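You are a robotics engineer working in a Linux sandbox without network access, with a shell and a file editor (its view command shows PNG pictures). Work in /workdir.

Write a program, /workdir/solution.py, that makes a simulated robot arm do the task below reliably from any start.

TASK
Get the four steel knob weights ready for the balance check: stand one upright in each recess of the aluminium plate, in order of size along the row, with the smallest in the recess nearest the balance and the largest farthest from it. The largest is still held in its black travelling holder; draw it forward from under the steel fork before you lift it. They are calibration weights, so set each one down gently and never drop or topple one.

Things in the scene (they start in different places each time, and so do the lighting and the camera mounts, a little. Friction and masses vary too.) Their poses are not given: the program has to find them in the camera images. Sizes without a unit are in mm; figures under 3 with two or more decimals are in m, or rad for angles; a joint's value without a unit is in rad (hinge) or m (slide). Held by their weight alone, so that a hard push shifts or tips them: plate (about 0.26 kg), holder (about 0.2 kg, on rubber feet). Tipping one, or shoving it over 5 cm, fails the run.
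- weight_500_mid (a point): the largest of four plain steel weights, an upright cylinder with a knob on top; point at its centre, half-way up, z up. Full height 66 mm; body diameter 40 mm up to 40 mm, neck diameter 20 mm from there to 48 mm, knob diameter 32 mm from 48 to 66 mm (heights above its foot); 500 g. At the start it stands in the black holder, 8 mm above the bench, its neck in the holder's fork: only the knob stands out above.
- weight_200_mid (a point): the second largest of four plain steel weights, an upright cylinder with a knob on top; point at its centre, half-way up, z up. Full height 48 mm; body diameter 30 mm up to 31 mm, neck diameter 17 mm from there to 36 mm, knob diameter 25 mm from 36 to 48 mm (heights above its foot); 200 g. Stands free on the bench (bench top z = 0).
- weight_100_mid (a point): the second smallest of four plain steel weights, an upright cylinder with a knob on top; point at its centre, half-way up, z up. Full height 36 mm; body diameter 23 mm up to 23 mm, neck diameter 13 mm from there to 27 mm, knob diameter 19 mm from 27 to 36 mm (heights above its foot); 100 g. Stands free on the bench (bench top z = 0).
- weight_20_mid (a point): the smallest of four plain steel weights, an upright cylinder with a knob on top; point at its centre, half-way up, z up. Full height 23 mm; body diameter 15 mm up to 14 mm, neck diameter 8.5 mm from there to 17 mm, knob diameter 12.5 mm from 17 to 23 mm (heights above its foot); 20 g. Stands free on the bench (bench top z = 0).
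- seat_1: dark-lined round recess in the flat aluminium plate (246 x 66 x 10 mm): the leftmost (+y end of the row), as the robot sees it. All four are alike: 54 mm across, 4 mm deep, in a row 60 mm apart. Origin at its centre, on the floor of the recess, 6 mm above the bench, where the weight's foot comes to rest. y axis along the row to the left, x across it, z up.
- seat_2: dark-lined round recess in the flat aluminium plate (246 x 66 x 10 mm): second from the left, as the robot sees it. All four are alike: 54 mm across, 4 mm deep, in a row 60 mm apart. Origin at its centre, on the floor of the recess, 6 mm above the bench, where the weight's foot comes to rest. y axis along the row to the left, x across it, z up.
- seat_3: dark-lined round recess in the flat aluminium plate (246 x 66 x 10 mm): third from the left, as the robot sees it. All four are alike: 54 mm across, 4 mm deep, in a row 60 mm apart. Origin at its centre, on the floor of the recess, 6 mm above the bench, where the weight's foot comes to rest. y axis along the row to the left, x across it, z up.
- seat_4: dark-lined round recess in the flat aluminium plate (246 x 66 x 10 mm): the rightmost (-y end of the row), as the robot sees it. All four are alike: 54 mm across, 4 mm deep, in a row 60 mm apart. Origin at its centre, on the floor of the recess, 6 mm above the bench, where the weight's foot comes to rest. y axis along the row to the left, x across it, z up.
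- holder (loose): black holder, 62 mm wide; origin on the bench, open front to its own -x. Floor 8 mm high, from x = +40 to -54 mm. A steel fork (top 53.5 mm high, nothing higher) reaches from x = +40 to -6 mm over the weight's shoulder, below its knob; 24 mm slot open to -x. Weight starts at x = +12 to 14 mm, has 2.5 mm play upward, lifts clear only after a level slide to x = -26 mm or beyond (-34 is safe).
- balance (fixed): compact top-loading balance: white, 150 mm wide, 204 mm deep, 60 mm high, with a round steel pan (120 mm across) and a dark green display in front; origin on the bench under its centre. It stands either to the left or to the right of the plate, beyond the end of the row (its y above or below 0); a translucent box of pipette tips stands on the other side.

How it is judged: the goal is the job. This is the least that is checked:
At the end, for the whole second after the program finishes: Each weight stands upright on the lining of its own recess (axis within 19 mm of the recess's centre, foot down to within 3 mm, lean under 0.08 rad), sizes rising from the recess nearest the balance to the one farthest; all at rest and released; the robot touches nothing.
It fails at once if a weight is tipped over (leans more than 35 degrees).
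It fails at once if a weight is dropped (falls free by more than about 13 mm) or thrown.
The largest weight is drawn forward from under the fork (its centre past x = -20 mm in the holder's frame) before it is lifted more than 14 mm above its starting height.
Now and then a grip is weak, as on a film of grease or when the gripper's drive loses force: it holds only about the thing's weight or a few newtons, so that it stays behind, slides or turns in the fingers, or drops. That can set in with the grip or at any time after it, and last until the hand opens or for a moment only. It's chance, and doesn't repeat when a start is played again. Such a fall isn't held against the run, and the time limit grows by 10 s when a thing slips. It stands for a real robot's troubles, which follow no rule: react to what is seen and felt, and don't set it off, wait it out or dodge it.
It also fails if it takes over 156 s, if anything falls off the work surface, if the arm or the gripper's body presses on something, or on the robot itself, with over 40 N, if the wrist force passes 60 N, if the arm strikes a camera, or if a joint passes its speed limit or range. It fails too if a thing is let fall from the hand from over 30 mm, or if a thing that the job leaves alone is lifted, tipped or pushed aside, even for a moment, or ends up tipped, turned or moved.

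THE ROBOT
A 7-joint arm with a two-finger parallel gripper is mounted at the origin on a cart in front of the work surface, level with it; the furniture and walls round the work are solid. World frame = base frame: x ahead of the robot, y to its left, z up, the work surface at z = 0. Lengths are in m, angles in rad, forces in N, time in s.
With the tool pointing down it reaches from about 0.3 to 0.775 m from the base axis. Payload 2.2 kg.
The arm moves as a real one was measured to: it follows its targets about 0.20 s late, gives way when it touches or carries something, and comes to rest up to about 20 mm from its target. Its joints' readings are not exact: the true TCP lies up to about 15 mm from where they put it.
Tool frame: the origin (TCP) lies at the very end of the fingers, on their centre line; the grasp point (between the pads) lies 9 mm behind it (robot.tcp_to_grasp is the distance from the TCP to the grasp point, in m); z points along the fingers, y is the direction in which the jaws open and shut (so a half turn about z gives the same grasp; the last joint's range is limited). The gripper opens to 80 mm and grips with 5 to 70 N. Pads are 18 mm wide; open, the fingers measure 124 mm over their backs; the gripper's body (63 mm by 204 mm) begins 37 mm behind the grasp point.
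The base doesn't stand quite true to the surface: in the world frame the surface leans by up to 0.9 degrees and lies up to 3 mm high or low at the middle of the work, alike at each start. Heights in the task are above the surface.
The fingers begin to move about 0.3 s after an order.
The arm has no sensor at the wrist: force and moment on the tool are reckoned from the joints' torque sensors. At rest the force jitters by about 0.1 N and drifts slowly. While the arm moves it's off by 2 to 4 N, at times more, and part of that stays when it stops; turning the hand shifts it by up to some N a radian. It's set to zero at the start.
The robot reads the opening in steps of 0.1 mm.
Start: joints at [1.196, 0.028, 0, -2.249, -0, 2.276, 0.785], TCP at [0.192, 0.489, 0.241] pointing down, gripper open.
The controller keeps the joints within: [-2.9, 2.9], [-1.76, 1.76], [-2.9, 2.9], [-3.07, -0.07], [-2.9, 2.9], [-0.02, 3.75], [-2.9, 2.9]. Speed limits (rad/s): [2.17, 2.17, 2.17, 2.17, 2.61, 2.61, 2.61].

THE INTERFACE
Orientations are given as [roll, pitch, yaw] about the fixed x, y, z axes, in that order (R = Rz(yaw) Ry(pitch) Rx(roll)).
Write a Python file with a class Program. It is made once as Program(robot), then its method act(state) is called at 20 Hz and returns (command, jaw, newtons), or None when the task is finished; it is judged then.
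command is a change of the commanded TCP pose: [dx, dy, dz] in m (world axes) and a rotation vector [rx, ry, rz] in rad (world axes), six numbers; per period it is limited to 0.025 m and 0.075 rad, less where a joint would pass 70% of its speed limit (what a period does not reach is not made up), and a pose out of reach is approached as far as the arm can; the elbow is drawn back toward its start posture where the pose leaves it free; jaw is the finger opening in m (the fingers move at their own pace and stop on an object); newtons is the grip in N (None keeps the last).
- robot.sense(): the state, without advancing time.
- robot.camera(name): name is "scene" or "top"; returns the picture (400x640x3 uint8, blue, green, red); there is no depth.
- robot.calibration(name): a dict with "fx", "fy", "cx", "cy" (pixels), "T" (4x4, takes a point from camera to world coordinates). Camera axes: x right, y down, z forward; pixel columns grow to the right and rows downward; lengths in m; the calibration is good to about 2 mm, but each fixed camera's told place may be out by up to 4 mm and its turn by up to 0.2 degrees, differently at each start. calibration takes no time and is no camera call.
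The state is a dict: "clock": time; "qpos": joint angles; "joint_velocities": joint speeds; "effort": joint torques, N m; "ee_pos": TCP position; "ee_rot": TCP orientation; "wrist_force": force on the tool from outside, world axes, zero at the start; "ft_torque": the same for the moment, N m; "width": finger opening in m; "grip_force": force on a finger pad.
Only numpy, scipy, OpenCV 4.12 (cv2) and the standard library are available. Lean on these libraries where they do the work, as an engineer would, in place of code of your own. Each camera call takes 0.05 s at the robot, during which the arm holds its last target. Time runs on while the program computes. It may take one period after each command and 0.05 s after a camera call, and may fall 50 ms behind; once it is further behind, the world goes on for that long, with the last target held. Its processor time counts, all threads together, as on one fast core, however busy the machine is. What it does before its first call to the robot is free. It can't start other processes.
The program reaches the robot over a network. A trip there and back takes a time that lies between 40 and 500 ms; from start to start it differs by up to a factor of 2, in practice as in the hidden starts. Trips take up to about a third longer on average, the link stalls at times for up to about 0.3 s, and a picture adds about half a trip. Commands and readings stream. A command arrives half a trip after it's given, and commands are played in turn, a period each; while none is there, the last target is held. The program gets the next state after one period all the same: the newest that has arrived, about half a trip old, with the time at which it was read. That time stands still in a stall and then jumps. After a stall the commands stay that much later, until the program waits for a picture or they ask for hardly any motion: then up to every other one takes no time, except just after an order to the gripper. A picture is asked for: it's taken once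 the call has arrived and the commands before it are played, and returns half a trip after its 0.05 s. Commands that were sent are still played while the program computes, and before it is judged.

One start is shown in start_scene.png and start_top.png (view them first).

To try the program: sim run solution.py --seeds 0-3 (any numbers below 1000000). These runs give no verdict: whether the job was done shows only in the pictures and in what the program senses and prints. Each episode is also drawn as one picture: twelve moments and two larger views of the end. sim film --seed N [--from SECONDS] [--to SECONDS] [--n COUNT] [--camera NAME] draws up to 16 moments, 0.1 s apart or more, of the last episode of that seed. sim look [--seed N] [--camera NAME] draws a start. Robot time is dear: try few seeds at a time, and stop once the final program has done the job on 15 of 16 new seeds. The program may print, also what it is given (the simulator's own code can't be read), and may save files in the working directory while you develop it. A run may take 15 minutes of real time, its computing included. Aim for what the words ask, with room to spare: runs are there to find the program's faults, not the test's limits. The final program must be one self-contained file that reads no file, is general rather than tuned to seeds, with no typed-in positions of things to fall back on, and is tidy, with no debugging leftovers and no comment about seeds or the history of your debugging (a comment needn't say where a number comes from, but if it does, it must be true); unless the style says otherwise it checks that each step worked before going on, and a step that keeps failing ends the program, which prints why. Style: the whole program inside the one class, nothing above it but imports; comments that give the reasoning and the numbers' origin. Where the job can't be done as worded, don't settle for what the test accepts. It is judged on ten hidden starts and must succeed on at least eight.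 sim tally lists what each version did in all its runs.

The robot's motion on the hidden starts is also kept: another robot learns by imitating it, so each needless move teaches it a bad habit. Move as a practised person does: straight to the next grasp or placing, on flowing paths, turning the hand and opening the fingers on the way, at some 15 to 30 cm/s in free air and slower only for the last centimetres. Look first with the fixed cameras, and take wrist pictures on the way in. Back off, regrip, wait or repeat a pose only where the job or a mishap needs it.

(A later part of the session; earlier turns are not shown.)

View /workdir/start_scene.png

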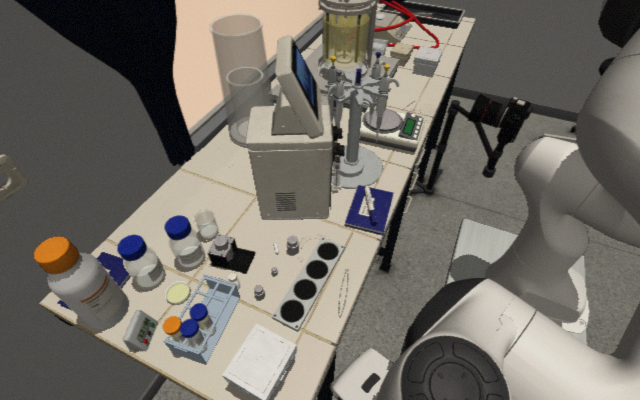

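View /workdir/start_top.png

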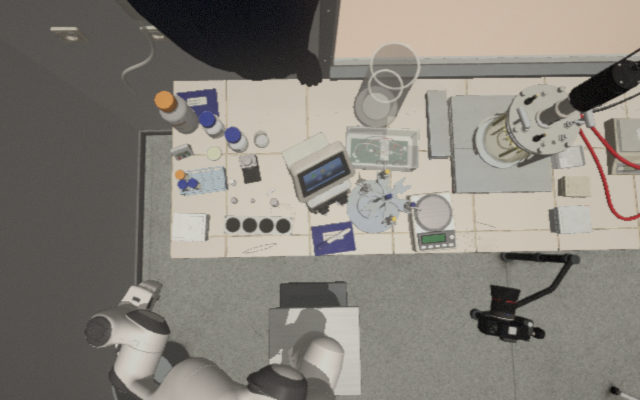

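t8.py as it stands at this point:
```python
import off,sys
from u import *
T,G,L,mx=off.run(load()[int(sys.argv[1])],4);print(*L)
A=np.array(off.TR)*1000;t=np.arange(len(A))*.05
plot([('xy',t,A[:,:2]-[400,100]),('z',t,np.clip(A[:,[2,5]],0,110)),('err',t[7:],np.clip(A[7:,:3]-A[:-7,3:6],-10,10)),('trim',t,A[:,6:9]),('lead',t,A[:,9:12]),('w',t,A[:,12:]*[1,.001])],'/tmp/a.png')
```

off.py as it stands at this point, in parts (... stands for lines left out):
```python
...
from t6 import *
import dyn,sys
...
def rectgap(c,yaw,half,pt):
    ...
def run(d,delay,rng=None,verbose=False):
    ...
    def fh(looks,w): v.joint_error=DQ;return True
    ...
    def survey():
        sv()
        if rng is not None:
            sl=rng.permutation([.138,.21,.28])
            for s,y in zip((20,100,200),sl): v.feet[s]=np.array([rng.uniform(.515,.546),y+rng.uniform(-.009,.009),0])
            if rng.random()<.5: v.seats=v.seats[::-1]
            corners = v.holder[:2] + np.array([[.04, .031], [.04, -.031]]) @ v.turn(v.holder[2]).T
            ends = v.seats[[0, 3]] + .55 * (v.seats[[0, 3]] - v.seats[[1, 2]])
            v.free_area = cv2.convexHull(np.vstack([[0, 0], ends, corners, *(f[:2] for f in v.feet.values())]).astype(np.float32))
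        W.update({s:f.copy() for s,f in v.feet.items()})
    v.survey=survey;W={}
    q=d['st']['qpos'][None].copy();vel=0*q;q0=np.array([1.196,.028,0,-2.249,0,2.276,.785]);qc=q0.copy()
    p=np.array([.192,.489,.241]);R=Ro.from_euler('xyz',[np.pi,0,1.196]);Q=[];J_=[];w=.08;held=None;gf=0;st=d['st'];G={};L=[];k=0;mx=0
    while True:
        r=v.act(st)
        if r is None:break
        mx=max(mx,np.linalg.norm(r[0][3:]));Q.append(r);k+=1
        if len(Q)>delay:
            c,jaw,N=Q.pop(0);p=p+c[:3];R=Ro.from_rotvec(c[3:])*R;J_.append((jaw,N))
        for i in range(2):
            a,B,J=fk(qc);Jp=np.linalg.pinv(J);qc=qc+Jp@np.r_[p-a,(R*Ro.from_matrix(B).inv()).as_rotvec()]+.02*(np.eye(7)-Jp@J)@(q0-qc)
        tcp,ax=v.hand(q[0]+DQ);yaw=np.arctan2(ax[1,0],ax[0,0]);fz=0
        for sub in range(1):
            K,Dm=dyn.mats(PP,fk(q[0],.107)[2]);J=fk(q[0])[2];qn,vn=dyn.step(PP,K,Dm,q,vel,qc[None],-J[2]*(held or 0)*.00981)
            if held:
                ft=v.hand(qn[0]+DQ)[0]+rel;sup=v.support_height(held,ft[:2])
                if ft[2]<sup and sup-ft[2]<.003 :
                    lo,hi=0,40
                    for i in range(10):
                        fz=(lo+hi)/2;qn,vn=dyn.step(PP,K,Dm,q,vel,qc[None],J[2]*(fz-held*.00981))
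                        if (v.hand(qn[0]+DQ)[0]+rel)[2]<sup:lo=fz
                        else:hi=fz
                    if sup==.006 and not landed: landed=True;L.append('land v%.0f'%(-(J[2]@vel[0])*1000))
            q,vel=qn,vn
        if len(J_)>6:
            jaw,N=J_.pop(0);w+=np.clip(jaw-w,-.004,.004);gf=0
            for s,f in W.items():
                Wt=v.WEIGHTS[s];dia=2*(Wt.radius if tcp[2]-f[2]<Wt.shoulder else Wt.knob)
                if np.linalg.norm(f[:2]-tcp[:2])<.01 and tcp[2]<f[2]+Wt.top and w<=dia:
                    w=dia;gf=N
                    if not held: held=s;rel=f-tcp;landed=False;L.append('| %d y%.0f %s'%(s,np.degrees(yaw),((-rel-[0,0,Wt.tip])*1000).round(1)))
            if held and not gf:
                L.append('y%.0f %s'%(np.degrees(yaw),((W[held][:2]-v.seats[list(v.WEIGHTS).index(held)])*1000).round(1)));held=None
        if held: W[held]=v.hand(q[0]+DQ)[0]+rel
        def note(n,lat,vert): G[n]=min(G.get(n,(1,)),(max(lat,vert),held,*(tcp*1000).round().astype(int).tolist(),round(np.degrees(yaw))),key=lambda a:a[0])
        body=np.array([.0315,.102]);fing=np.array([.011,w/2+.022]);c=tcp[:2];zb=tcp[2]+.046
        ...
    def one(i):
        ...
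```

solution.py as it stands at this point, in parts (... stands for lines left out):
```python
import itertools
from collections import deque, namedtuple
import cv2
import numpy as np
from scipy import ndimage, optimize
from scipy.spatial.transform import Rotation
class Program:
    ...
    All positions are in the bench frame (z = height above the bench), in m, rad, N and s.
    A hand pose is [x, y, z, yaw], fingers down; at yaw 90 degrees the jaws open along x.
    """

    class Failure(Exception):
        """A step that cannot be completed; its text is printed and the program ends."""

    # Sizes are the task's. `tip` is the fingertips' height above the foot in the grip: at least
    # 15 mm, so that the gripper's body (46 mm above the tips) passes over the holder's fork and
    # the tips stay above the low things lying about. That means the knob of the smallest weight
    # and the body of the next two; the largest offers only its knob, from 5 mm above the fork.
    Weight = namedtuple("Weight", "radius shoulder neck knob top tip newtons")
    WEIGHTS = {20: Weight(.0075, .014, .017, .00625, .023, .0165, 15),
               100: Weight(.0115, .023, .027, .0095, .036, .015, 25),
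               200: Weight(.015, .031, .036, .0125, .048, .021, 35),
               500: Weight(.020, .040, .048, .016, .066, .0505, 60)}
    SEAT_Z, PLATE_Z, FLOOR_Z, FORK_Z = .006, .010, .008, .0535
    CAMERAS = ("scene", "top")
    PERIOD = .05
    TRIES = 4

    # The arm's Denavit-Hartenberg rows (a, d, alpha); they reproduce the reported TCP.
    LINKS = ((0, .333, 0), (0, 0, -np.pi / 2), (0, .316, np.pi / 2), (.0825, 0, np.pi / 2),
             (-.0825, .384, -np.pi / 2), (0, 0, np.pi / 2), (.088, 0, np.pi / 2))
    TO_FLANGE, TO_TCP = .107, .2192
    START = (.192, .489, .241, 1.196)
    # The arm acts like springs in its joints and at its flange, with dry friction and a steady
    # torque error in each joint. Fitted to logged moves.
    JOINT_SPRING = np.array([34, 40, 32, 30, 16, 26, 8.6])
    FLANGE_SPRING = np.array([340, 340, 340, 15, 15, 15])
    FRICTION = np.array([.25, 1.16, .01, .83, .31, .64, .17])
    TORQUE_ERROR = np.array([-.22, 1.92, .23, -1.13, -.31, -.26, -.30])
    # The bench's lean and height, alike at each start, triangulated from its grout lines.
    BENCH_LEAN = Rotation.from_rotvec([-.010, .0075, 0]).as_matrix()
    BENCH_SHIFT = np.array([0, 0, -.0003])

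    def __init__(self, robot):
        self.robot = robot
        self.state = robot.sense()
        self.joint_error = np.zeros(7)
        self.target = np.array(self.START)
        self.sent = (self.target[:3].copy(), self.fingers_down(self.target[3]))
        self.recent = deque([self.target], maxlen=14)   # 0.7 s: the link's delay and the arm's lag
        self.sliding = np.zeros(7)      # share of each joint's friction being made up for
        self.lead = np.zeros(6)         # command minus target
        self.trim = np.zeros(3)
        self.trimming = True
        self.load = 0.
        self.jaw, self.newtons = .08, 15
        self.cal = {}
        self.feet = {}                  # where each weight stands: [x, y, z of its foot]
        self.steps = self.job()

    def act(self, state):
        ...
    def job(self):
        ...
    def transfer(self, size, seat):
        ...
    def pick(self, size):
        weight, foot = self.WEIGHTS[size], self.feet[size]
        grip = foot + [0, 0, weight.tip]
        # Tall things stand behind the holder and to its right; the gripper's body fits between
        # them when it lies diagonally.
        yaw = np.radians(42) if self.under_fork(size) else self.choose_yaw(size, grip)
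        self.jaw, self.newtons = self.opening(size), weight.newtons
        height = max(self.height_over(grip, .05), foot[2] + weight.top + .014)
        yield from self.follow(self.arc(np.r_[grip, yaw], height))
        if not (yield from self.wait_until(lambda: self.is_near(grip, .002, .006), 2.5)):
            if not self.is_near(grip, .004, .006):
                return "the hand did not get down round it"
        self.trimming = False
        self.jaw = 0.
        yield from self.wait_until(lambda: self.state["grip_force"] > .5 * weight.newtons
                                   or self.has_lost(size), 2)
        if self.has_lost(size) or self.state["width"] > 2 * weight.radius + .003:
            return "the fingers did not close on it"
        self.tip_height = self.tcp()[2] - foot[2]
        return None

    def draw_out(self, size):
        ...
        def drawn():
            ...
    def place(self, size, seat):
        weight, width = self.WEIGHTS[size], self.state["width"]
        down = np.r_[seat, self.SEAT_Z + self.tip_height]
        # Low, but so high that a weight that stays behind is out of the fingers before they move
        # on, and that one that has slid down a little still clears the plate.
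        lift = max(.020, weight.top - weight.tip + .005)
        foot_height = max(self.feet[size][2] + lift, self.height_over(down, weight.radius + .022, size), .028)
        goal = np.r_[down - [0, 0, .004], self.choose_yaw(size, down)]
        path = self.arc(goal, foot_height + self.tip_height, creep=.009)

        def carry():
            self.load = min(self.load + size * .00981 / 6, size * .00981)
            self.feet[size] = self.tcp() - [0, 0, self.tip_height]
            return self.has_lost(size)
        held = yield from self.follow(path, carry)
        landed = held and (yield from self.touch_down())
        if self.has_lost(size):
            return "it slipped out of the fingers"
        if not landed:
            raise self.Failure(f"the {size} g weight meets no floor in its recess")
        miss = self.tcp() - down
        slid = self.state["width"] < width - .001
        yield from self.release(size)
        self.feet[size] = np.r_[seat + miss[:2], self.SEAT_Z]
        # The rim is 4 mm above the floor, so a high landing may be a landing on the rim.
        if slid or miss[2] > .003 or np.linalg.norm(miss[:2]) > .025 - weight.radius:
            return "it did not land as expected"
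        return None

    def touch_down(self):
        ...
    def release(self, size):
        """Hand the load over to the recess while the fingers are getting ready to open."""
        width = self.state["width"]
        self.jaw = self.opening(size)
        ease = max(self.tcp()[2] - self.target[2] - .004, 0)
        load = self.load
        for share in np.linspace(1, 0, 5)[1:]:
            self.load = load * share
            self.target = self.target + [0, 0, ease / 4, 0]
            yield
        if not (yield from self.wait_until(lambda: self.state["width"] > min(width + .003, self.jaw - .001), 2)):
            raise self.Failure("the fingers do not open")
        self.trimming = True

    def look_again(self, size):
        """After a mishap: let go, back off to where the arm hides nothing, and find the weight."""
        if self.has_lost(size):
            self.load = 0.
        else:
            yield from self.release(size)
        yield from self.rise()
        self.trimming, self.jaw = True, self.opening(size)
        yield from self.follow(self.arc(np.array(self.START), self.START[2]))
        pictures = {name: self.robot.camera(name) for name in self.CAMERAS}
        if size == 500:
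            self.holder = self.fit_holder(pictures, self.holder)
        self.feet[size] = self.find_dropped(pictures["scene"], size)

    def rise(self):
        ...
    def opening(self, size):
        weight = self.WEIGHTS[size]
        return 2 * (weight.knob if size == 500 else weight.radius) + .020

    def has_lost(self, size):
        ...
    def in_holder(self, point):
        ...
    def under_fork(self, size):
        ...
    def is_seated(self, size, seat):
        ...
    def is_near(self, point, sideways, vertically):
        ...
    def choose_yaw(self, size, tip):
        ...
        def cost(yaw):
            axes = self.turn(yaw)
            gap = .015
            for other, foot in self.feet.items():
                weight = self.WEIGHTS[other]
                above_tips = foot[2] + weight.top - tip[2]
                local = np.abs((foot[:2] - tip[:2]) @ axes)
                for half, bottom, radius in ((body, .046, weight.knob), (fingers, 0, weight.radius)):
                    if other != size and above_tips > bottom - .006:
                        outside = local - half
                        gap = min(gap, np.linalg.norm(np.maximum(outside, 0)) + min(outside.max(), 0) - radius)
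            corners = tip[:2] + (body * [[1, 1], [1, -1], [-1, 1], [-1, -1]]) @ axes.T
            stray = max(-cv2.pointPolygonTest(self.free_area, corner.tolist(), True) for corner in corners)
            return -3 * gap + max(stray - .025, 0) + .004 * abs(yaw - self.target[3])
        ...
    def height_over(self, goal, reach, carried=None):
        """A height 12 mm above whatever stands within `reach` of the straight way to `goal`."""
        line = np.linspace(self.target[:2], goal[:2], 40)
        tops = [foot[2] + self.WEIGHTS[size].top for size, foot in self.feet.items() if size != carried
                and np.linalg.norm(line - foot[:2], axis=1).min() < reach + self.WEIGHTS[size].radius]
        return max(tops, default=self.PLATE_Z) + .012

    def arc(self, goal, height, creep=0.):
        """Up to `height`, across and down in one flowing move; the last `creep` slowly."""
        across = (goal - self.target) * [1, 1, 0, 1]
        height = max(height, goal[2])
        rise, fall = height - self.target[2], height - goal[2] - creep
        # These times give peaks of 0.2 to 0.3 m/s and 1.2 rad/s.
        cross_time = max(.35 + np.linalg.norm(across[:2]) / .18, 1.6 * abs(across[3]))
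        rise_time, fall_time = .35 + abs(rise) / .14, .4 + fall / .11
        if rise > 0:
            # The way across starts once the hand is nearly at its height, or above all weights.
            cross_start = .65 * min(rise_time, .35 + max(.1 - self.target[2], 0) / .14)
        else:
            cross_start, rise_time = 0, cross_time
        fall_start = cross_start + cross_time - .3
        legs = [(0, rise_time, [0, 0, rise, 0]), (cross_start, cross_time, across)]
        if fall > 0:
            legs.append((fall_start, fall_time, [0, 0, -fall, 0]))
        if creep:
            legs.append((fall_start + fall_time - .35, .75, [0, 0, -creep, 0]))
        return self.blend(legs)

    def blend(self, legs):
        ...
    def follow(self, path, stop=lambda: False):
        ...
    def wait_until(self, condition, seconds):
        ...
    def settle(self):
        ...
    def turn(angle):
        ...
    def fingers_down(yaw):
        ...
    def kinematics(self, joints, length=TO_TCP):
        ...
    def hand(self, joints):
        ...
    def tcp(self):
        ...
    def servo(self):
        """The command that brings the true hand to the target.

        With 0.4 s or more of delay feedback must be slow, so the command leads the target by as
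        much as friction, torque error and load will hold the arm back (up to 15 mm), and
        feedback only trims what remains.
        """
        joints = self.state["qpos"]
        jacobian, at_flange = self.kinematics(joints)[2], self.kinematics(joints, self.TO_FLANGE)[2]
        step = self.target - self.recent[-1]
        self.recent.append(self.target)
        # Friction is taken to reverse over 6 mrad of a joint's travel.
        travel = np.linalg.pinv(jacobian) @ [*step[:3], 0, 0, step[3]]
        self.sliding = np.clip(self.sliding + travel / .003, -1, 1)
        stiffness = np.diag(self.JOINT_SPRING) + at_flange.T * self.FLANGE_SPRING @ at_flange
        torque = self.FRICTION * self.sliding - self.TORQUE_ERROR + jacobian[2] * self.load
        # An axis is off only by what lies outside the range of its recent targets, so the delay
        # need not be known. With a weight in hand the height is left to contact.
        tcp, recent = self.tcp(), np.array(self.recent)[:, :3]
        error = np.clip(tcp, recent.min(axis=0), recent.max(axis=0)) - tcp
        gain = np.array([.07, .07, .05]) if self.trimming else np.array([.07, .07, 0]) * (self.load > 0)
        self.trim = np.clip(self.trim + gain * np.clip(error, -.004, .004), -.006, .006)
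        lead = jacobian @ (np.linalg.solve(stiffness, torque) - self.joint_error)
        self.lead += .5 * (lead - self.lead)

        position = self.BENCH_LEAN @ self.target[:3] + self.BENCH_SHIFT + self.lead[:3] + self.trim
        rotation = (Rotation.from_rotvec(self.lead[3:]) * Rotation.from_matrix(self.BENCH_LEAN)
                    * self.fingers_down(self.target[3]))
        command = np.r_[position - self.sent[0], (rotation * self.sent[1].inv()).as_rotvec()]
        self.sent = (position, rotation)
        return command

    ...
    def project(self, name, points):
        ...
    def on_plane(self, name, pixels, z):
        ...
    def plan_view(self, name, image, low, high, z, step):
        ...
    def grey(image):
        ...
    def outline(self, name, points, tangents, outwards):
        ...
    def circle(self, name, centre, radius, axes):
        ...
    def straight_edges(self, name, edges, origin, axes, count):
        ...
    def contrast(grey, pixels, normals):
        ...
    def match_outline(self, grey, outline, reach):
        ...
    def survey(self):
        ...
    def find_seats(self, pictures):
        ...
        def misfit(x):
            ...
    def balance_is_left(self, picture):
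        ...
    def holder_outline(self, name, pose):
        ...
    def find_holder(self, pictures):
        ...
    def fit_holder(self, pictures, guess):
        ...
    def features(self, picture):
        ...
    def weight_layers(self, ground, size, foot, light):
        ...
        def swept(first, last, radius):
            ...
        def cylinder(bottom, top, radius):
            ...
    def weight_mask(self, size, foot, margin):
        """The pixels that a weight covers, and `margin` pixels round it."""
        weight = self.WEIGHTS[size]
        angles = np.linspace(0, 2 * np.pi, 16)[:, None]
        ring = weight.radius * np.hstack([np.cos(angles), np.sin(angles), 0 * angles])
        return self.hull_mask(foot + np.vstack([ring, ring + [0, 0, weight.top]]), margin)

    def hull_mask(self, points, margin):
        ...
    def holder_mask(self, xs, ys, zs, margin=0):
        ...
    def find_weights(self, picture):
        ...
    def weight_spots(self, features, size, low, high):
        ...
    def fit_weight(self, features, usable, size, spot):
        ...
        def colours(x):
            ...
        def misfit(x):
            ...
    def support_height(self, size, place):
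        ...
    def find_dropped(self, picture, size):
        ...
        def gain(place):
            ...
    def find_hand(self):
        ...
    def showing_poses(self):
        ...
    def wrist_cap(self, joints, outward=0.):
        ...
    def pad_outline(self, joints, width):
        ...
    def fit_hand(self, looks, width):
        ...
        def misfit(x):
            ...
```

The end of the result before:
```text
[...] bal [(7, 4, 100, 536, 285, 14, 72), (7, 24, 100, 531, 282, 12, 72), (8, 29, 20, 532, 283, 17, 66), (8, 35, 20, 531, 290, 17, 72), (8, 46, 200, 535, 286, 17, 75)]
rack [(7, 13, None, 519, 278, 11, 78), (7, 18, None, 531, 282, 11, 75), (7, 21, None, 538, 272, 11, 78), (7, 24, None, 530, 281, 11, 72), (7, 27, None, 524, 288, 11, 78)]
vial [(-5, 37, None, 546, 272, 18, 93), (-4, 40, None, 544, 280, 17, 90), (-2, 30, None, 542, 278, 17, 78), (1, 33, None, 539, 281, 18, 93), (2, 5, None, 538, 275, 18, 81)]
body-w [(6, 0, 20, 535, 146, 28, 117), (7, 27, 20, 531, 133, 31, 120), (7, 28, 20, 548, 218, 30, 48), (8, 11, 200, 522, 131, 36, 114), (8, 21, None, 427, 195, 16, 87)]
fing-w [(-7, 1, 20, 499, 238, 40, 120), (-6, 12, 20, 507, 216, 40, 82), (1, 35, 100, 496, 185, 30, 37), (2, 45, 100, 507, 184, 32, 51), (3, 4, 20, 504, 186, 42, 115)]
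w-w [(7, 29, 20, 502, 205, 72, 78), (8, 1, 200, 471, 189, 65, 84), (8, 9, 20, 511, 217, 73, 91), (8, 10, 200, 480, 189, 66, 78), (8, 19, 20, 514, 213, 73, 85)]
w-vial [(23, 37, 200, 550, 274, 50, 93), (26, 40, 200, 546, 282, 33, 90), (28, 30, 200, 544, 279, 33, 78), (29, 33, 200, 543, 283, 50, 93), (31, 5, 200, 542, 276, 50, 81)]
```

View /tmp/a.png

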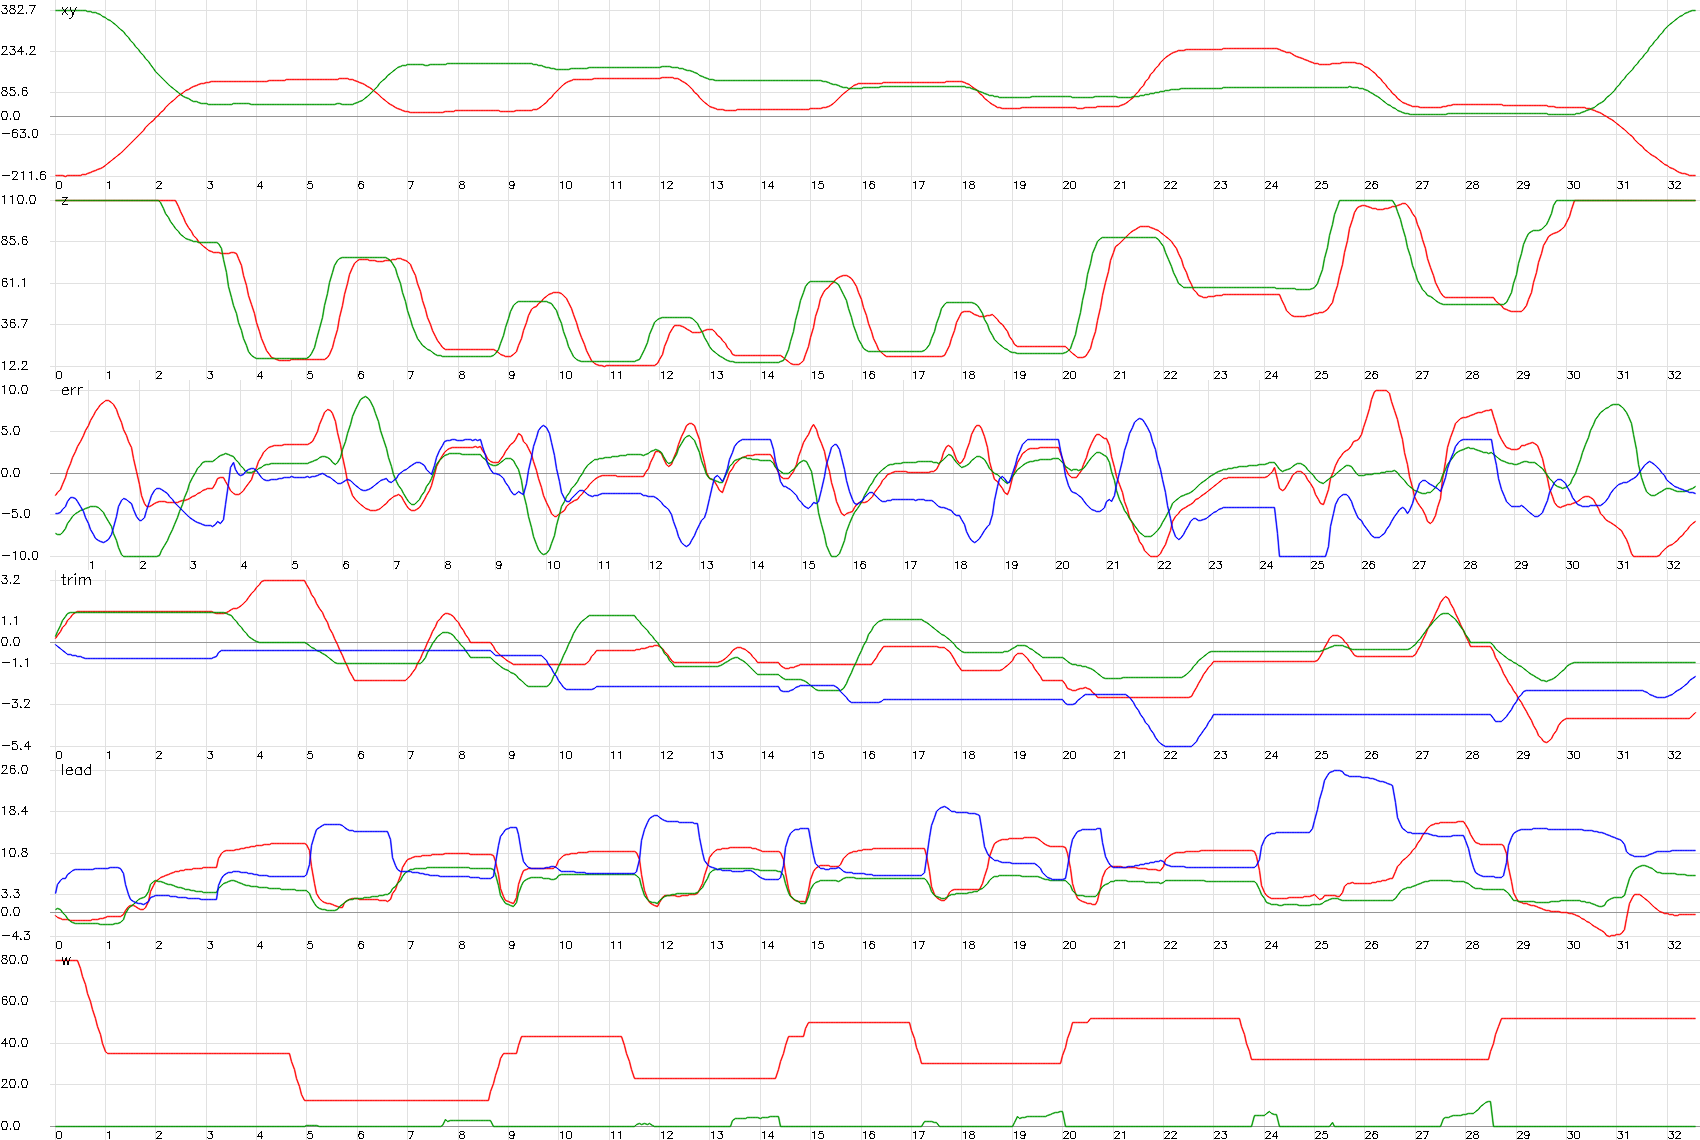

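```bash
cd /workdir; python3 - <<'E'
s=open('solution.py').read()
def R(a,b):
    global s
    assert a in s,a
    s=s.replace(a,b)
R('''    # The arm acts like springs in its joints and at its flange, with dry friction and a steady
    # torque error in each joint. Fitted to logged moves.''','''    # The arm acts like springs and dampers in its joints and at its flange, with dry friction
    # and a steady torque error in each joint. Fitted to logged moves.''')
R('''    FRICTION =''','''    JOINT_DAMPER = np.array([5.9, 8.8, 7.3, 7.3, 4.4, 2.9, 1.5])
    FLANGE_DAMPER = np.array([22, 22, 22, 2, 2, 2])
    FRICTION =''')
R('''        torque = self.FRICTION * self.sliding - self.TORQUE_ERROR + jacobian[2] * self.load
''','''        damping = np.diag(self.JOINT_DAMPER) + at_flange.T * self.FLANGE_DAMPER @ at_flange
        # Damping delays some directions more than others, which bends paths; make it 0.15 s for all.
        torque = (self.FRICTION * self.sliding - self.TORQUE_ERROR + jacobian[2] * self.load
                  + (damping - .15 * stiffness) @ travel / self.PERIOD)
        lead = jacobian @ (np.linalg.solve(stiffness, torque) - self.joint_error)
        self.lead += .6 * (lead - self.lead)

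''')
a=s.index("        # An axis is off only");b=s.index("        position = self.BENCH_LEAN")
s=s[:a]+'''        # An axis is off only by what lies outside the range of its recent targets, so the delay
        # need not be known. The trim belongs to one place, and fades on the way to the next.
        tcp, recent = self.tcp(), np.array(self.recent)[:, :3]
        error = np.clip(tcp, recent.min(axis=0), recent.max(axis=0)) - tcp
        if np.ptp(recent[:, :2], axis=0).max() > .03:
            self.trim *= .9
        else:
            self.trim = np.clip(self.trim + .07 * self.trimmed * np.clip(error, -.004, .004), -.008, .008)

'''+s[b:]
R("        self.trimming = True\n        self.load = 0.\n","        self.trimmed = np.zeros(3)      # axes under feedback; none that a contact holds\n        self.load = 0.\n")
R('''        yield from self.follow(self.arc(np.r_[grip, yaw], height))
''','''        yield from self.follow(self.arc(np.r_[grip, yaw], height, turn_late=self.under_fork(size)), trim_from=.5)
''')
R("        self.trimming = False\n","        self.trimmed = np.zeros(3)\n")
R('''            raise self.Failure("the fingers do not open")
        self.trimming = True
''','''            raise self.Failure("the fingers do not open")
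''')
R("        self.trimming, self.jaw = True, self.opening(size)\n","        self.jaw = self.opening(size)\n")
R(", trim_from=.5)",")")
R('''        height = max(self.height_over(grip, .05), foot[2] + weight.top + .014)
''','''        height = max(self.height_over(grip, .055), foot[2] + weight.top + .014)
        self.trimmed = np.ones(3)
''')
R('''        held = yield from self.follow(path, carry)
''','''        self.trimmed = np.array([1, 1, 0])
        held = yield from self.follow(path, carry)
        self.trimmed = np.zeros(3)
''')
R("creep=.009","creep=.012");R("legs.append((fall_start + fall_time - .35, .75, [0, 0, -creep, 0]))","legs.append((fall_start + fall_time - .4, .9, [0, 0, -creep, 0]))")
R("weight.radius + .022, size)","weight.radius + .03, size)")
R("def arc(self, goal, height, creep=0.):","def arc(self, goal, height, creep=0., turn_late=False):")
R('''        legs = [(0, rise_time, [0, 0, rise, 0]), (cross_start, cross_time, across)]
''','''        legs = [(0, rise_time, [0, 0, rise, 0]), (cross_start, cross_time, across * [1, 1, 0, 0]),
                (cross_start + .3 * turn_late, cross_time, across * [0, 0, 0, 1])]
''')
R('''            corners = tip[:2] + (body * [[1, 1], [1, -1], [-1, 1], [-1, -1]]) @ axes.T
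            stray = max(-cv2.pointPolygonTest(self.free_area, corner.tolist(), True) for corner in corners)
            return -3 * gap + max(stray - .025, 0) + .004 * abs(yaw - self.target[3])''','''            stray = 0
            for half, allowed in ((body, .025), (fingers, .01)):
                corners = tip[:2] + (half * [[1, 1], [1, -1], [-1, 1], [-1, -1]]) @ axes.T
                stray += max(0, *(-cv2.pointPolygonTest(self.free_area, corner.tolist(), True) - allowed
                                  for corner in corners))
            return -3 * gap + stray + .003 * abs(yaw - self.target[3]) + .005 * abs(yaw - np.pi / 2)''')
R("else weight.radius) + .020","else weight.radius) + .018")
open('solution.py','w').write(s)
s=open('off.py').read()
a=s.index("                if ft[2]<sup and");b=s.index("                    if sup==.006")
s=s[:a]+'''                if ft[2]<sup and (sup-ft[2]<.003 or W[held][2]>sup-.002):
                    ex=np.array([0,0,0.]);f0=W[held].copy();f0[2]=sup
                    for i in range(40):
                        qn,vn=dyn.step(PP,K,Dm,q,vel,qc[None],J[:3].T@(ex-[0,0,held*.00981]))
                        ex+=(f0-v.hand(qn[0]+DQ)[0]-rel)*1500;ex[2]=max(ex[2],0);n=np.linalg.norm(ex[:2])
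                        if n>.4*ex[2]: ex[:2]*=.4*ex[2]/n
                    fz=ex[2]
'''+s[b:]
s=s.replace("fing=np.array([.011,w/2+.022])","fing=np.array([.011,w/2+.020])")
open('off.py','w').write(s)
E
OMP_NUM_THREADS=1 python3 t8.py 0;OMP_NUM_THREADS=1 python3 off.py 72
```

View /tmp/a.png

```text
20 g seated at 8.8 s
100 g seated at 14.6 s
200 g seated at 20.1 s
500 g seated at 28.4 s
| 20 y117 [1.2 0.1 0.3] land v27 y99 [-0.6  1.1] | 100 y69 [-0.1  0.7 -0.5] land v28 y91 [ 0.7 -0.7] | 200 y120 [ 0.1  0.8 -0.2] land v27 y90 [ 0.5 -0.8] | 500 y42 [-0.1  1.3 -0.4] land v22 y99 [ 2.8 -0.1]
0 29.2 0.054 | 20 y117 [1.2 0.1 0.3] land v27 y99 [-0.6  1.1] | 100 y69 [-0.1  0.7 -0.5] land v28 y91 [ 0.7 -0.7] | 200 y120 [ 0.1  0.8 -0.2] land v27 y90 [ 0.5 -0.8] | 500 y42 [-0.1  1.3 -0.4] land v22 y99 [ 2.8 -0.1] []
1 30.0 0.048 | 20 y129 [0.8 1.  0.5] land v24 y105 [-0.3  0.1] | 100 y117 [ 0.4  1.  -0.1] land v26 y90 [ 0.1 -0.9] | 200 y84 [-0.4  0.9 -0.5] land v27 y90 [ 1.5 -0.3] | 500 y42 [-0.2  1.5 -0.5] land v24 y108 [ 3.4 -0.6] []
2 33.4 0.058 | 20 y102 [ 1.5  0.5 -0.1] land v28 y105 [-1.3  0.2] | 100 y78 [-0.1  0.4 -0.2] land v26 y91 [ 0.6 -0.6] | 200 y54 [-0.1  0.7 -0.4] land v25 y90 [ 0.7 -0.1] | 500 y42 [ 0.1  1.9 -0.5] land v24 y102 [-0.8 -1.8] []
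3 30.8 0.059 | 20 y48 [0.4 0.4 1.2] land v27 y108 [-0.1  0.2] | 100 y78 [-0.2  0.7 -0.4] land v29 y90 [ 1.  -0.6] | 200 y90 [-0.   1.  -0.5] land v27 y90 [ 0.4 -0.3] | 500 y42 [-0.2  1.3 -0.5] land v25 y102 [ 3.7 -0.3] []
4 29.8 0.059 | 20 y105 [ 0.9  0.6 -0.4] land v25 y102 [-0.1  0.3] | 100 y72 [-0.2  0.8 -0.5] land v27 y90 [ 0.9 -0.8] | 200 y45 [ 0.1  0.3 -0.5] land v29 y90 [0.9 0.5] | 500 y42 [-0.1  1.4 -0.4] land v24 y102 [ 3.  -0.3] []
5 34.5 0.059 | 20 y45 [0.1 1.3 0.7] land v25 y99 [ 0.2 -1.2] | 100 y84 [ 0.5  0.7 -1. ] land v26 y90 [-0.4 -0.2] | 200 y66 [-0.4  0.9 -0.3] land v26 y90 [ 0.9 -0.3] | 500 y42 [ 0.1  1.8 -0.4] land v23 y99 [-1.4 -1.6] []
6 28.8 0.058 | 20 y90 [0.5 0.9 0.9] land v26 y102 [-0.4 -0.2] | 100 y78 [-0.2  0.8 -0.4] land v29 y90 [ 0.8 -1. ] | 200 y93 [ 0.1  0.8 -0.5] land v27 y90 [0.1 0.1] | 500 y42 [-0.1  1.5 -0.4] land v23 y102 [ 3.2 -0.5] []
7 30.1 0.059 | 20 y96 [0.2 1.5 1.1] land v29 y105 [ 0.8 -1.5] | 100 y138 [ 0.   0.8 -0.1] land v28 y90 [ 0.3 -0.4] | 200 y114 [ 0.2  0.6 -0.3] land v25 y90 [ 0.6 -0.1] | 500 y42 [-0.1  1.3 -0.4] land v22 y102 [1.2 0.2] []
8 33.3 0.059 | 20 y72 [-0.4  2.2  1.7] land v25 y102 [ 0.4 -1.5] | 100 y90 [ 0.1  0.2 -0.2] land v27 y90 [-0.   0.4] | 200 y102 [ 0.2  0.2 -0.2] land v27 y90 [ 0.3 -0.2] | 500 y42 [ 0.1  2.2 -0.4] land v24 y96 [-1.4 -2. ] []
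[]
instr [(9, 60, None, 547, 144, 34, 78), (10, 10, 500, 552, 153, 119, 74), (10, 34, 500, 552, 153, 119, 74), (11, 19, None, 538, 124, 48, 91), (13, 43, 500, 541, 146, 119, 78)]
bottle [(16, 9, None, 660, 226, 79, 47), (16, 33, None, 660, 226, 80, 47), (16, 57, None, 660, 226, 79, 47), (18, 1, None, 662, 222, 79, 46), (18, 22, None, 671, 214, 77, 45)]
beaker [(24, 0, 500, 644, 205, 58, 42), (24, 1, 500, 661, 224, 58, 42), (24, 2, 500, 656, 215, 58, 42), (24, 3, 500, 637, 200, 58, 42), (24, 4, 500, 652, 199, 58, 42)]
bal [(6, 53, None, 519, 283, 15, 69), (6, 61, 100, 528, 290, 15, 75), (7, 4, 100, 536, 285, 15, 72), (7, 24, 100, 530, 282, 15, 72), (8, 0, 100, 539, 277, 17, 69)]
rack [(11, 0, 100, 538, 277, 15, 69), (11, 2, 100, 530, 279, 15, 78), (11, 3, None, 521, 283, 15, 78), (11, 4, 100, 536, 285, 15, 72), (11, 6, 100, 537, 270, 15, 78)]
vial [(-3, 62, None, 545, 280, 35, 78), (-2, 40, None, 545, 278, 35, 90), (0, 30, None, 542, 277, 38, 78), (0, 50, None, 546, 275, 27, 90), (0, 69, None, 541, 281, 40, 78)]
body-w [(3, 66, 200, 542, 274, 30, 75), (4, 5, None, 537, 273, 32, 66), (4, 37, None, 546, 272, 31, 75), (6, 0, None, 539, 276, 34, 69), (9, 33, None, 539, 281, 36, 81)]
fing-w [(9, 28, None, 455, 271, 45, 97), (11, 20, None, 531, 185, 59, 60), (11, 35, None, 522, 181, 59, 47), (11, 39, 100, 491, 237, 44, 80), (11, 42, None, 526, 191, 59, 67)]
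w-w [(13, 44, 20, 497, 168, 66, 70), (13, 54, 100, 521, 257, 76, 80), (13, 57, 100, 512, 253, 76, 85), (13, 58, 100, 501, 245, 76, 84), (13, 70, 200, 474, 177, 76, 99)]
w-vial [(26, 37, 200, 547, 273, 48, 75), (26, 62, 200, 545, 281, 48, 78), (27, 40, 200, 544, 281, 35, 90), (29, 30, 200, 543, 278, 35, 78), (30, 50, 100, 546, 276, 28, 90)]
```

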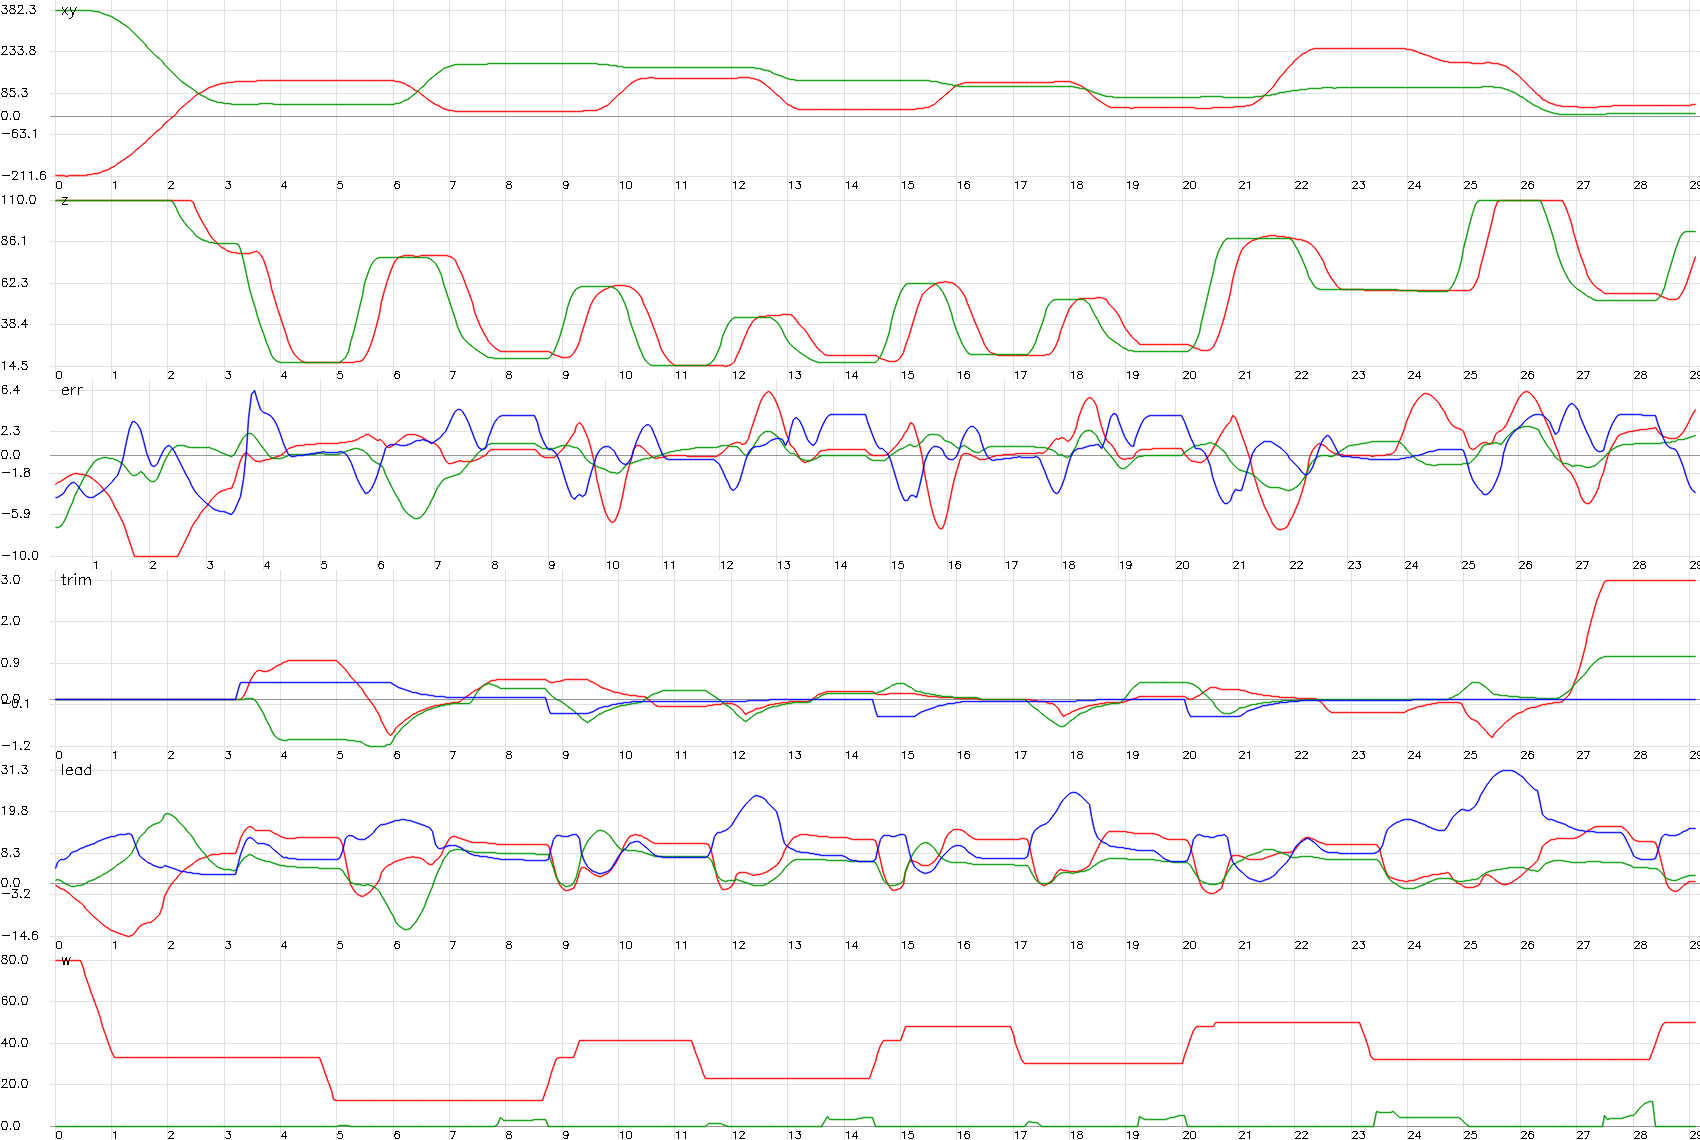

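```bash
cd /workdir; python3 - <<'E'
s=open('solution.py').read()
def R(a,b):
    global s
    assert a in s,a
    s=s.replace(a,b)
a=s.index("    # Sizes are the task's.");b=s.index("    SEAT_Z,")
s=s[:a]+'''    # Sizes are the task's. Each weight is held by its knob, so that it hangs upright and the
    # gripper's body passes over its neighbours. `tip` is the fingertips' height above the foot:
    # 3 mm above the shoulder or, for the largest, 5 mm above the fork.
    Weight = namedtuple("Weight", "radius shoulder neck knob top tip newtons")
    WEIGHTS = {20: Weight(.0075, .014, .017, .00625, .023, .0165, 15),
               100: Weight(.0115, .023, .027, .0095, .036, .026, 25),
               200: Weight(.015, .031, .036, .0125, .048, .0345, 40),
               500: Weight(.020, .040, .048, .016, .066, .0505, 60)}
'''+s[b:]
R('''        weight = self.WEIGHTS[size]
        return 2 * (weight.knob if size == 500 else weight.radius) + .018''','''        return 2 * self.WEIGHTS[size].knob + .020''')
a=s.index("        # Low, but so high that");b=s.index("        def carry():")
s=s[:a]+'''        # Low, but 20 mm up: a weight that stays behind is then out of the fingers before they
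        # move on. At 28 mm one that has slid down the whole of its knob still clears the plate.
        foot_height = max(self.feet[size][2] + .02, .028, self.height_over(down, weight.radius + .01, size))
        height = max(foot_height + self.tip_height, self.height_over(down, weight.knob + .03, size))
        path = self.arc(np.r_[down - [0, 0, .004], self.choose_yaw(size, down)], height, creep=.012)

'''+s[b:]
open('solution.py','w').write(s)
E
OMP_NUM_THREADS=1 python3 off.py 72 | cut -c1-230
cat > devtail.py <<'E'

import pickle, time
Base=Program
class Program(Base):
    EXTRA=None
    def __init__(s,robot):
        s.log=[];s.pics=[];s.ev=[]
        class Rb:
            def __getattr__(_,n): return getattr(robot,n)
            def camera(_,n):
                im=robot.camera(n);s.pics.append((n,im,robot.sense(),robot.calibration(n)));return im
        super().__init__(Rb())
    def job(s):
        try: yield from super().job()
        except s.Failure as e: print('Stopped',e)
        s.tend=s.state['clock']
        yield from s.follow(s.arc(np.array(s.START),s.START[2]))
        im=s.robot.camera('scene');s.robot.camera('top')
        for size,seat in zip(s.WEIGHTS,s.seats):
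            try: print(size,'final off-centre',((s.find_dropped(im,size)[:2]-seat)*1000).round(1))
            except s.Failure as e: print(e)
        h=s.fit_holder({n:p for n,p,_,_ in s.pics[-2:]},s.holder);print('holder moved',((h-s.holder)*1000).round(1),'joint err',(s.joint_error*1000).round(1))
        pickle.dump((s.log,s.pics),open('/workdir/ex/r_%d_%.4f.pkl'%(time.time(),s.pics[0][3]['T'][0,3]),'wb'))
    def pick(s,size):
        r=yield from super().pick(size)
        print(size,'pick t%.1f'%s.state['clock'],((s.tcp()-s.feet[size]-[0,0,s.WEIGHTS[size].tip])*1000).round(1),'w',round(s.state['width']*1000,1),'yaw',round(np.degrees(s.target[3])),r or '');return r
    def release(s,size):
        seat=s.seats[list(s.WEIGHTS).index(size)]
        print(size,'down t%.1f'%s.state['clock'],((s.tcp()-[*seat,.006+s.tip_height])*1000).round(1),'w',round(s.state['width']*1000,1),'F',s.state['wrist_force'].round(1))
        yield from super().release(size)
    def act(s,state):
        r=super().act(state)
        s.log.append((state,s.sent[0].copy(),s.sent[1].as_rotvec(),s.target.copy(),s.tcp(),s.trim.copy(),s.jaw,s.load));return r
E
cat solution.py devtail.py > dev.py; sim run dev.py --seeds 0-1
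```

```text
0 28.1 0.051 | 20 y117 [1.1 0.1 0.2] land v26 y99 [-0.7  0.8] | 100 y69 [-0.   0.5 -0.5] land v28 y91 [ 0.5 -0.3] | 200 y90 [ 0.1  0.7 -0.5] land v26 y90 [ 0.5 -0.6] | 500 y42 [-0.1  1.4 -0.5] land v25 y99 [ 1.  -1.1] []
1 29.5 0.048 | 20 y129 [0.8 1.  0.5] land v27 y105 [-0.4 -0.4] | 100 y117 [ 0.3  0.7 -0.2] land v26 y90 [ 0.2 -0.6] | 200 y84 [-0.2  1.1 -0.5] land v27 y90 [ 1.7 -0.4] | 500 y42 [-0.2  1.8 -0.6] land v24 y108 [ 3.5 -0.8] []
2 32.5 0.058 | 20 y102 [ 1.5  0.5 -0.1] land v28 y105 [-1.3  0.2] | 100 y78 [ 0.4  0.  -0.3] land v28 y91 [-0.1  0. ] | 200 y90 [ 0.2  0.7 -0.3] land v27 y90 [ 0.2 -0.7] | 500 y42 [ 0.   2.1 -0.6] land v24 y102 [-0.8 -2. ] []
3 29.8 0.059 | 20 y48 [0.4 0.4 1.3] land v27 y108 [-0.1  0.2] | 100 y78 [ 0.2  0.5 -0.4] land v27 y90 [ 0.3 -0.4] | 200 y102 [ 0.2  0.  -0.4] land v26 y90 [0.  0.9] | 500 y42 [-0.2  1.5 -0.6] land v24 y102 [ 1.2 -1.1] []
4 27.7 0.059 | 20 y105 [ 0.9  0.6 -0.4] land v28 y102 [-0.2  0.2] | 100 y72 [ 0.3  0.6 -0.5] land v26 y90 [ 0.1 -0.5] | 200 y90 [ 0.1  0.6 -0.5] land v28 y90 [ 0.5 -0.5] | 500 y42 [-0.1  1.6 -0.6] land v28 y102 [ 0.9 -1.3] []
5 33.4 0.059 | 20 y45 [0.1 1.3 0.8] land v25 y99 [ 0.2 -1.2] | 100 y84 [ 0.4  0.7 -1. ] land v26 y90 [-0.2 -0.3] | 200 y66 [ 0.2  1.1 -0.3] land v27 y90 [-0.  -0.6] | 500 y42 [ 0.1  2.  -0.5] land v25 y99 [-0.4 -1.9] []
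6 28.0 0.058 | 20 y90 [0.5 0.9 0.9] land v26 y102 [-0.4 -0.2] | 100 y78 [ 0.2  0.6 -0.4] land v29 y91 [ 0.3 -0.5] | 200 y93 [ 0.   0.9 -0.5] land v26 y90 [ 0.2 -0.2] | 500 y42 [-0.2  1.7 -0.6] land v27 y102 [ 1.1 -1.3] []
7 28.7 0.059 | 20 y96 [0.2 1.5 1.1] land v26 y105 [ 0.5 -1.9] | 100 y138 [ 0.   0.8 -0.1] land v28 y90 [ 0.4 -0.2] | 200 y114 [ 0.4 -0.2 -0.3] land v25 y90 [0.  0.5] | 500 y42 [-0.1  1.4 -0.4] land v27 y102 [ 0.5 -0.6] []
8 32.5 0.059 | 20 y72 [-0.4  2.1  1.7] land v25 y102 [ 0.4 -1.5] | 100 y90 [ 0.2  0.1 -0.3] land v27 y90 [0.1 0.3] | 200 y102 [ 0.2 -0.2 -0.3] land v26 y90 [0.1 0.5] | 500 y42 [ 0.1  2.3 -0.6] land v26 y96 [-0.4 -2.2] []
[]
instr [(9, 60, 100, 547, 145, 43, 78), (10, 10, 500, 552, 152, 80, 74), (10, 34, 500, 552, 152, 80, 74), (11, 19, None, 538, 124, 48, 91), (13, 43, 500, 540, 146, 80, 78)]
bottle [(16, 9, None, 659, 226, 81, 48), (16, 33, None, 660, 226, 79, 46), (16, 57, None, 659, 226, 81, 48), (18, 1, None, 662, 222, 79, 46), (18, 22, None, 671, 214, 76, 45)]
beaker [(24, 0, 500, 644, 205, 58, 42), (24, 1, 500, 661, 224, 58, 42), (24, 2, 500, 656, 215, 58, 42), (24, 3, 500, 637, 200, 58, 42), (24, 4, 500, 652, 199, 58, 42)]
bal [(8, 35, 20, 530, 289, 17, 72), (9, 29, None, 530, 281, 18, 66), (9, 48, 20, 533, 281, 18, 69), (9, 71, 20, 538, 285, 18, 72), (10, 23, 20, 525, 278, 19, 72)]
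rack [(12, 31, None, 536, 210, 16, 135), (12, 65, 20, 526, 276, 16, 78), (13, 1, None, 542, 208, 17, 129), (13, 13, None, 534, 210, 17, 126), (13, 18, None, 533, 206, 17, 129)]
vial [(-1, 62, None, 544, 281, 37, 78), (0, 40, None, 544, 280, 39, 81), (1, 30, None, 542, 277, 41, 78), (1, 50, None, 546, 275, 31, 90), (2, 37, None, 546, 272, 42, 75)]
body-w [(6, 0, None, 524, 209, 34, 90), (6, 2, None, 546, 213, 34, 90), (6, 3, None, 532, 137, 34, 102), (6, 4, None, 543, 214, 34, 90), (6, 5, 200, 537, 274, 34, 66)]
fing-w [(9, 28, None, 455, 270, 45, 97), (9, 45, 100, 508, 188, 54, 63), (9, 68, 20, 508, 172, 45, 67), (10, 61, 20, 503, 187, 45, 105), (10, 69, 20, 499, 179, 46, 106)]
w-w [(11, 4, 500, 474, 120, 82, 91), (12, 5, 500, 478, 133, 82, 88), (12, 28, 500, 474, 120, 82, 91), (12, 40, 20, 500, 170, 50, 71), (12, 53, 500, 478, 133, 82, 88)]
w-vial [(26, 37, 200, 547, 273, 47, 75), (27, 40, 200, 545, 281, 52, 81), (27, 62, 200, 545, 281, 47, 78), (29, 30, 200, 543, 278, 47, 78), (30, 50, 100, 546, 276, 39, 90)]
seed 0: ran (39.67 s, 2.54 s of it while the program computed)
  peaks (forces smoothed over 0.04 s; joint_speed as a share of its limit): {'wrist_N': 14.18, 'joint_speed': 0.54}
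  printed:
    20 pick t5.8 [ 1.7 -0.1 -0.6] w 11.5 yaw 129 
    20 down t8.4 [ 2.  -0.7 -0.2] w 11.5 F [-6.5 -0.8  2.8]
    20 g seated at 8.9 s
    100 pick t11.9 [ 0.3  1.  -1. ] w 18.1 yaw 117 
    100 down t14.3 [ 2.1 -0.6 -0.1] w 18.1 F [-5.   0.6  1.3]
    100 g seated at 14.8 s
    200 pick t17.5 [ 0.5 -0.7 -1. ] w 24.0 yaw 84 
    200 down t20.4 [ 2.   0.4 -0.2] w 24.0 F [-4.  -0.5 -0.5]
    200 g seated at 21.0 s
    500 pick t24.7 [-0.2 -0.2 -1.3] w 31.0 yaw 42 
    500 down t29.6 [-2.7 -1.5  5. ] w 30.9 F [-7.8 -0.4 -0.2]
    500 g: it did not land as expected; looking again
    500 down t30.3 [-1.5 -1.8  4.9] w 34.3 F [-6.   0.3 -0.8]
    500 g seated at 34.4 s
    20 final off-centre [0.9 0.6]
    100 final off-centre [ 0.8 -2. ]
    200 final off-centre [0.7 0.7]
    500 final off-centre [-2.6 -0.3]
    holder moved [0. 0. 0.] joint err [ 0.3  5.3  3.3 -7.5  3.2 -3.   0. ]
seed 1: ran (35.05 s, 2.23 s of it while the program computed)
  peaks (forces smoothed over 0.04 s; joint_speed as a share of its limit): {'wrist_N': 5.88, 'joint_speed': 0.51}
  printed:
    20 pick t6.1 [ 1.  -0.2 -0.4] w 11.5 yaw 117 
    20 down t9.1 [1.8 0.  0. ] w 11.5 F [1.1 2.8 2.9]
    20 g seated at 9.5 s
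    100 pick t12.1 [ 0.4  0.1 -1.4] w 18.1 yaw 69 
    100 down t14.5 [1.7 0.3 0.2] w 18.1 F [1.1 2.5 1.7]
    100 g seated at 15.0 s
    200 pick t17.4 [ 0.6 -0.1 -1. ] w 24.0 yaw 90 
    200 down t19.7 [1.2 1.9 0.3] w 24.0 F [1.7 0.6 0.5]
    200 g seated at 20.1 s
    500 pick t23.3 [ 0.3 -0.7 -1.7] w 31.0 yaw 42 
    500 down t27.1 [2.2 0.8 0.1] w 31.0 F [ 1.6  2.9 -2.9]
    500 g seated at 27.6 s
    20 final off-centre [ 1.2 -0.2]
    100 final off-centre [ 1.7 -1.9]
    200 final off-centre [0.8 0.6]
    500 final off-centre [2. 2.]
    holder moved [0.  0.2 2.8] joint err [ 2.6 12.4  3.9 -2.5  0.4  0.7 -0. ]
seed 0 drawn, picture: /workdir/pics/film_31_0.png
seed 1 drawn, picture: /workdir/pics/film_31_1.png
2 run
```

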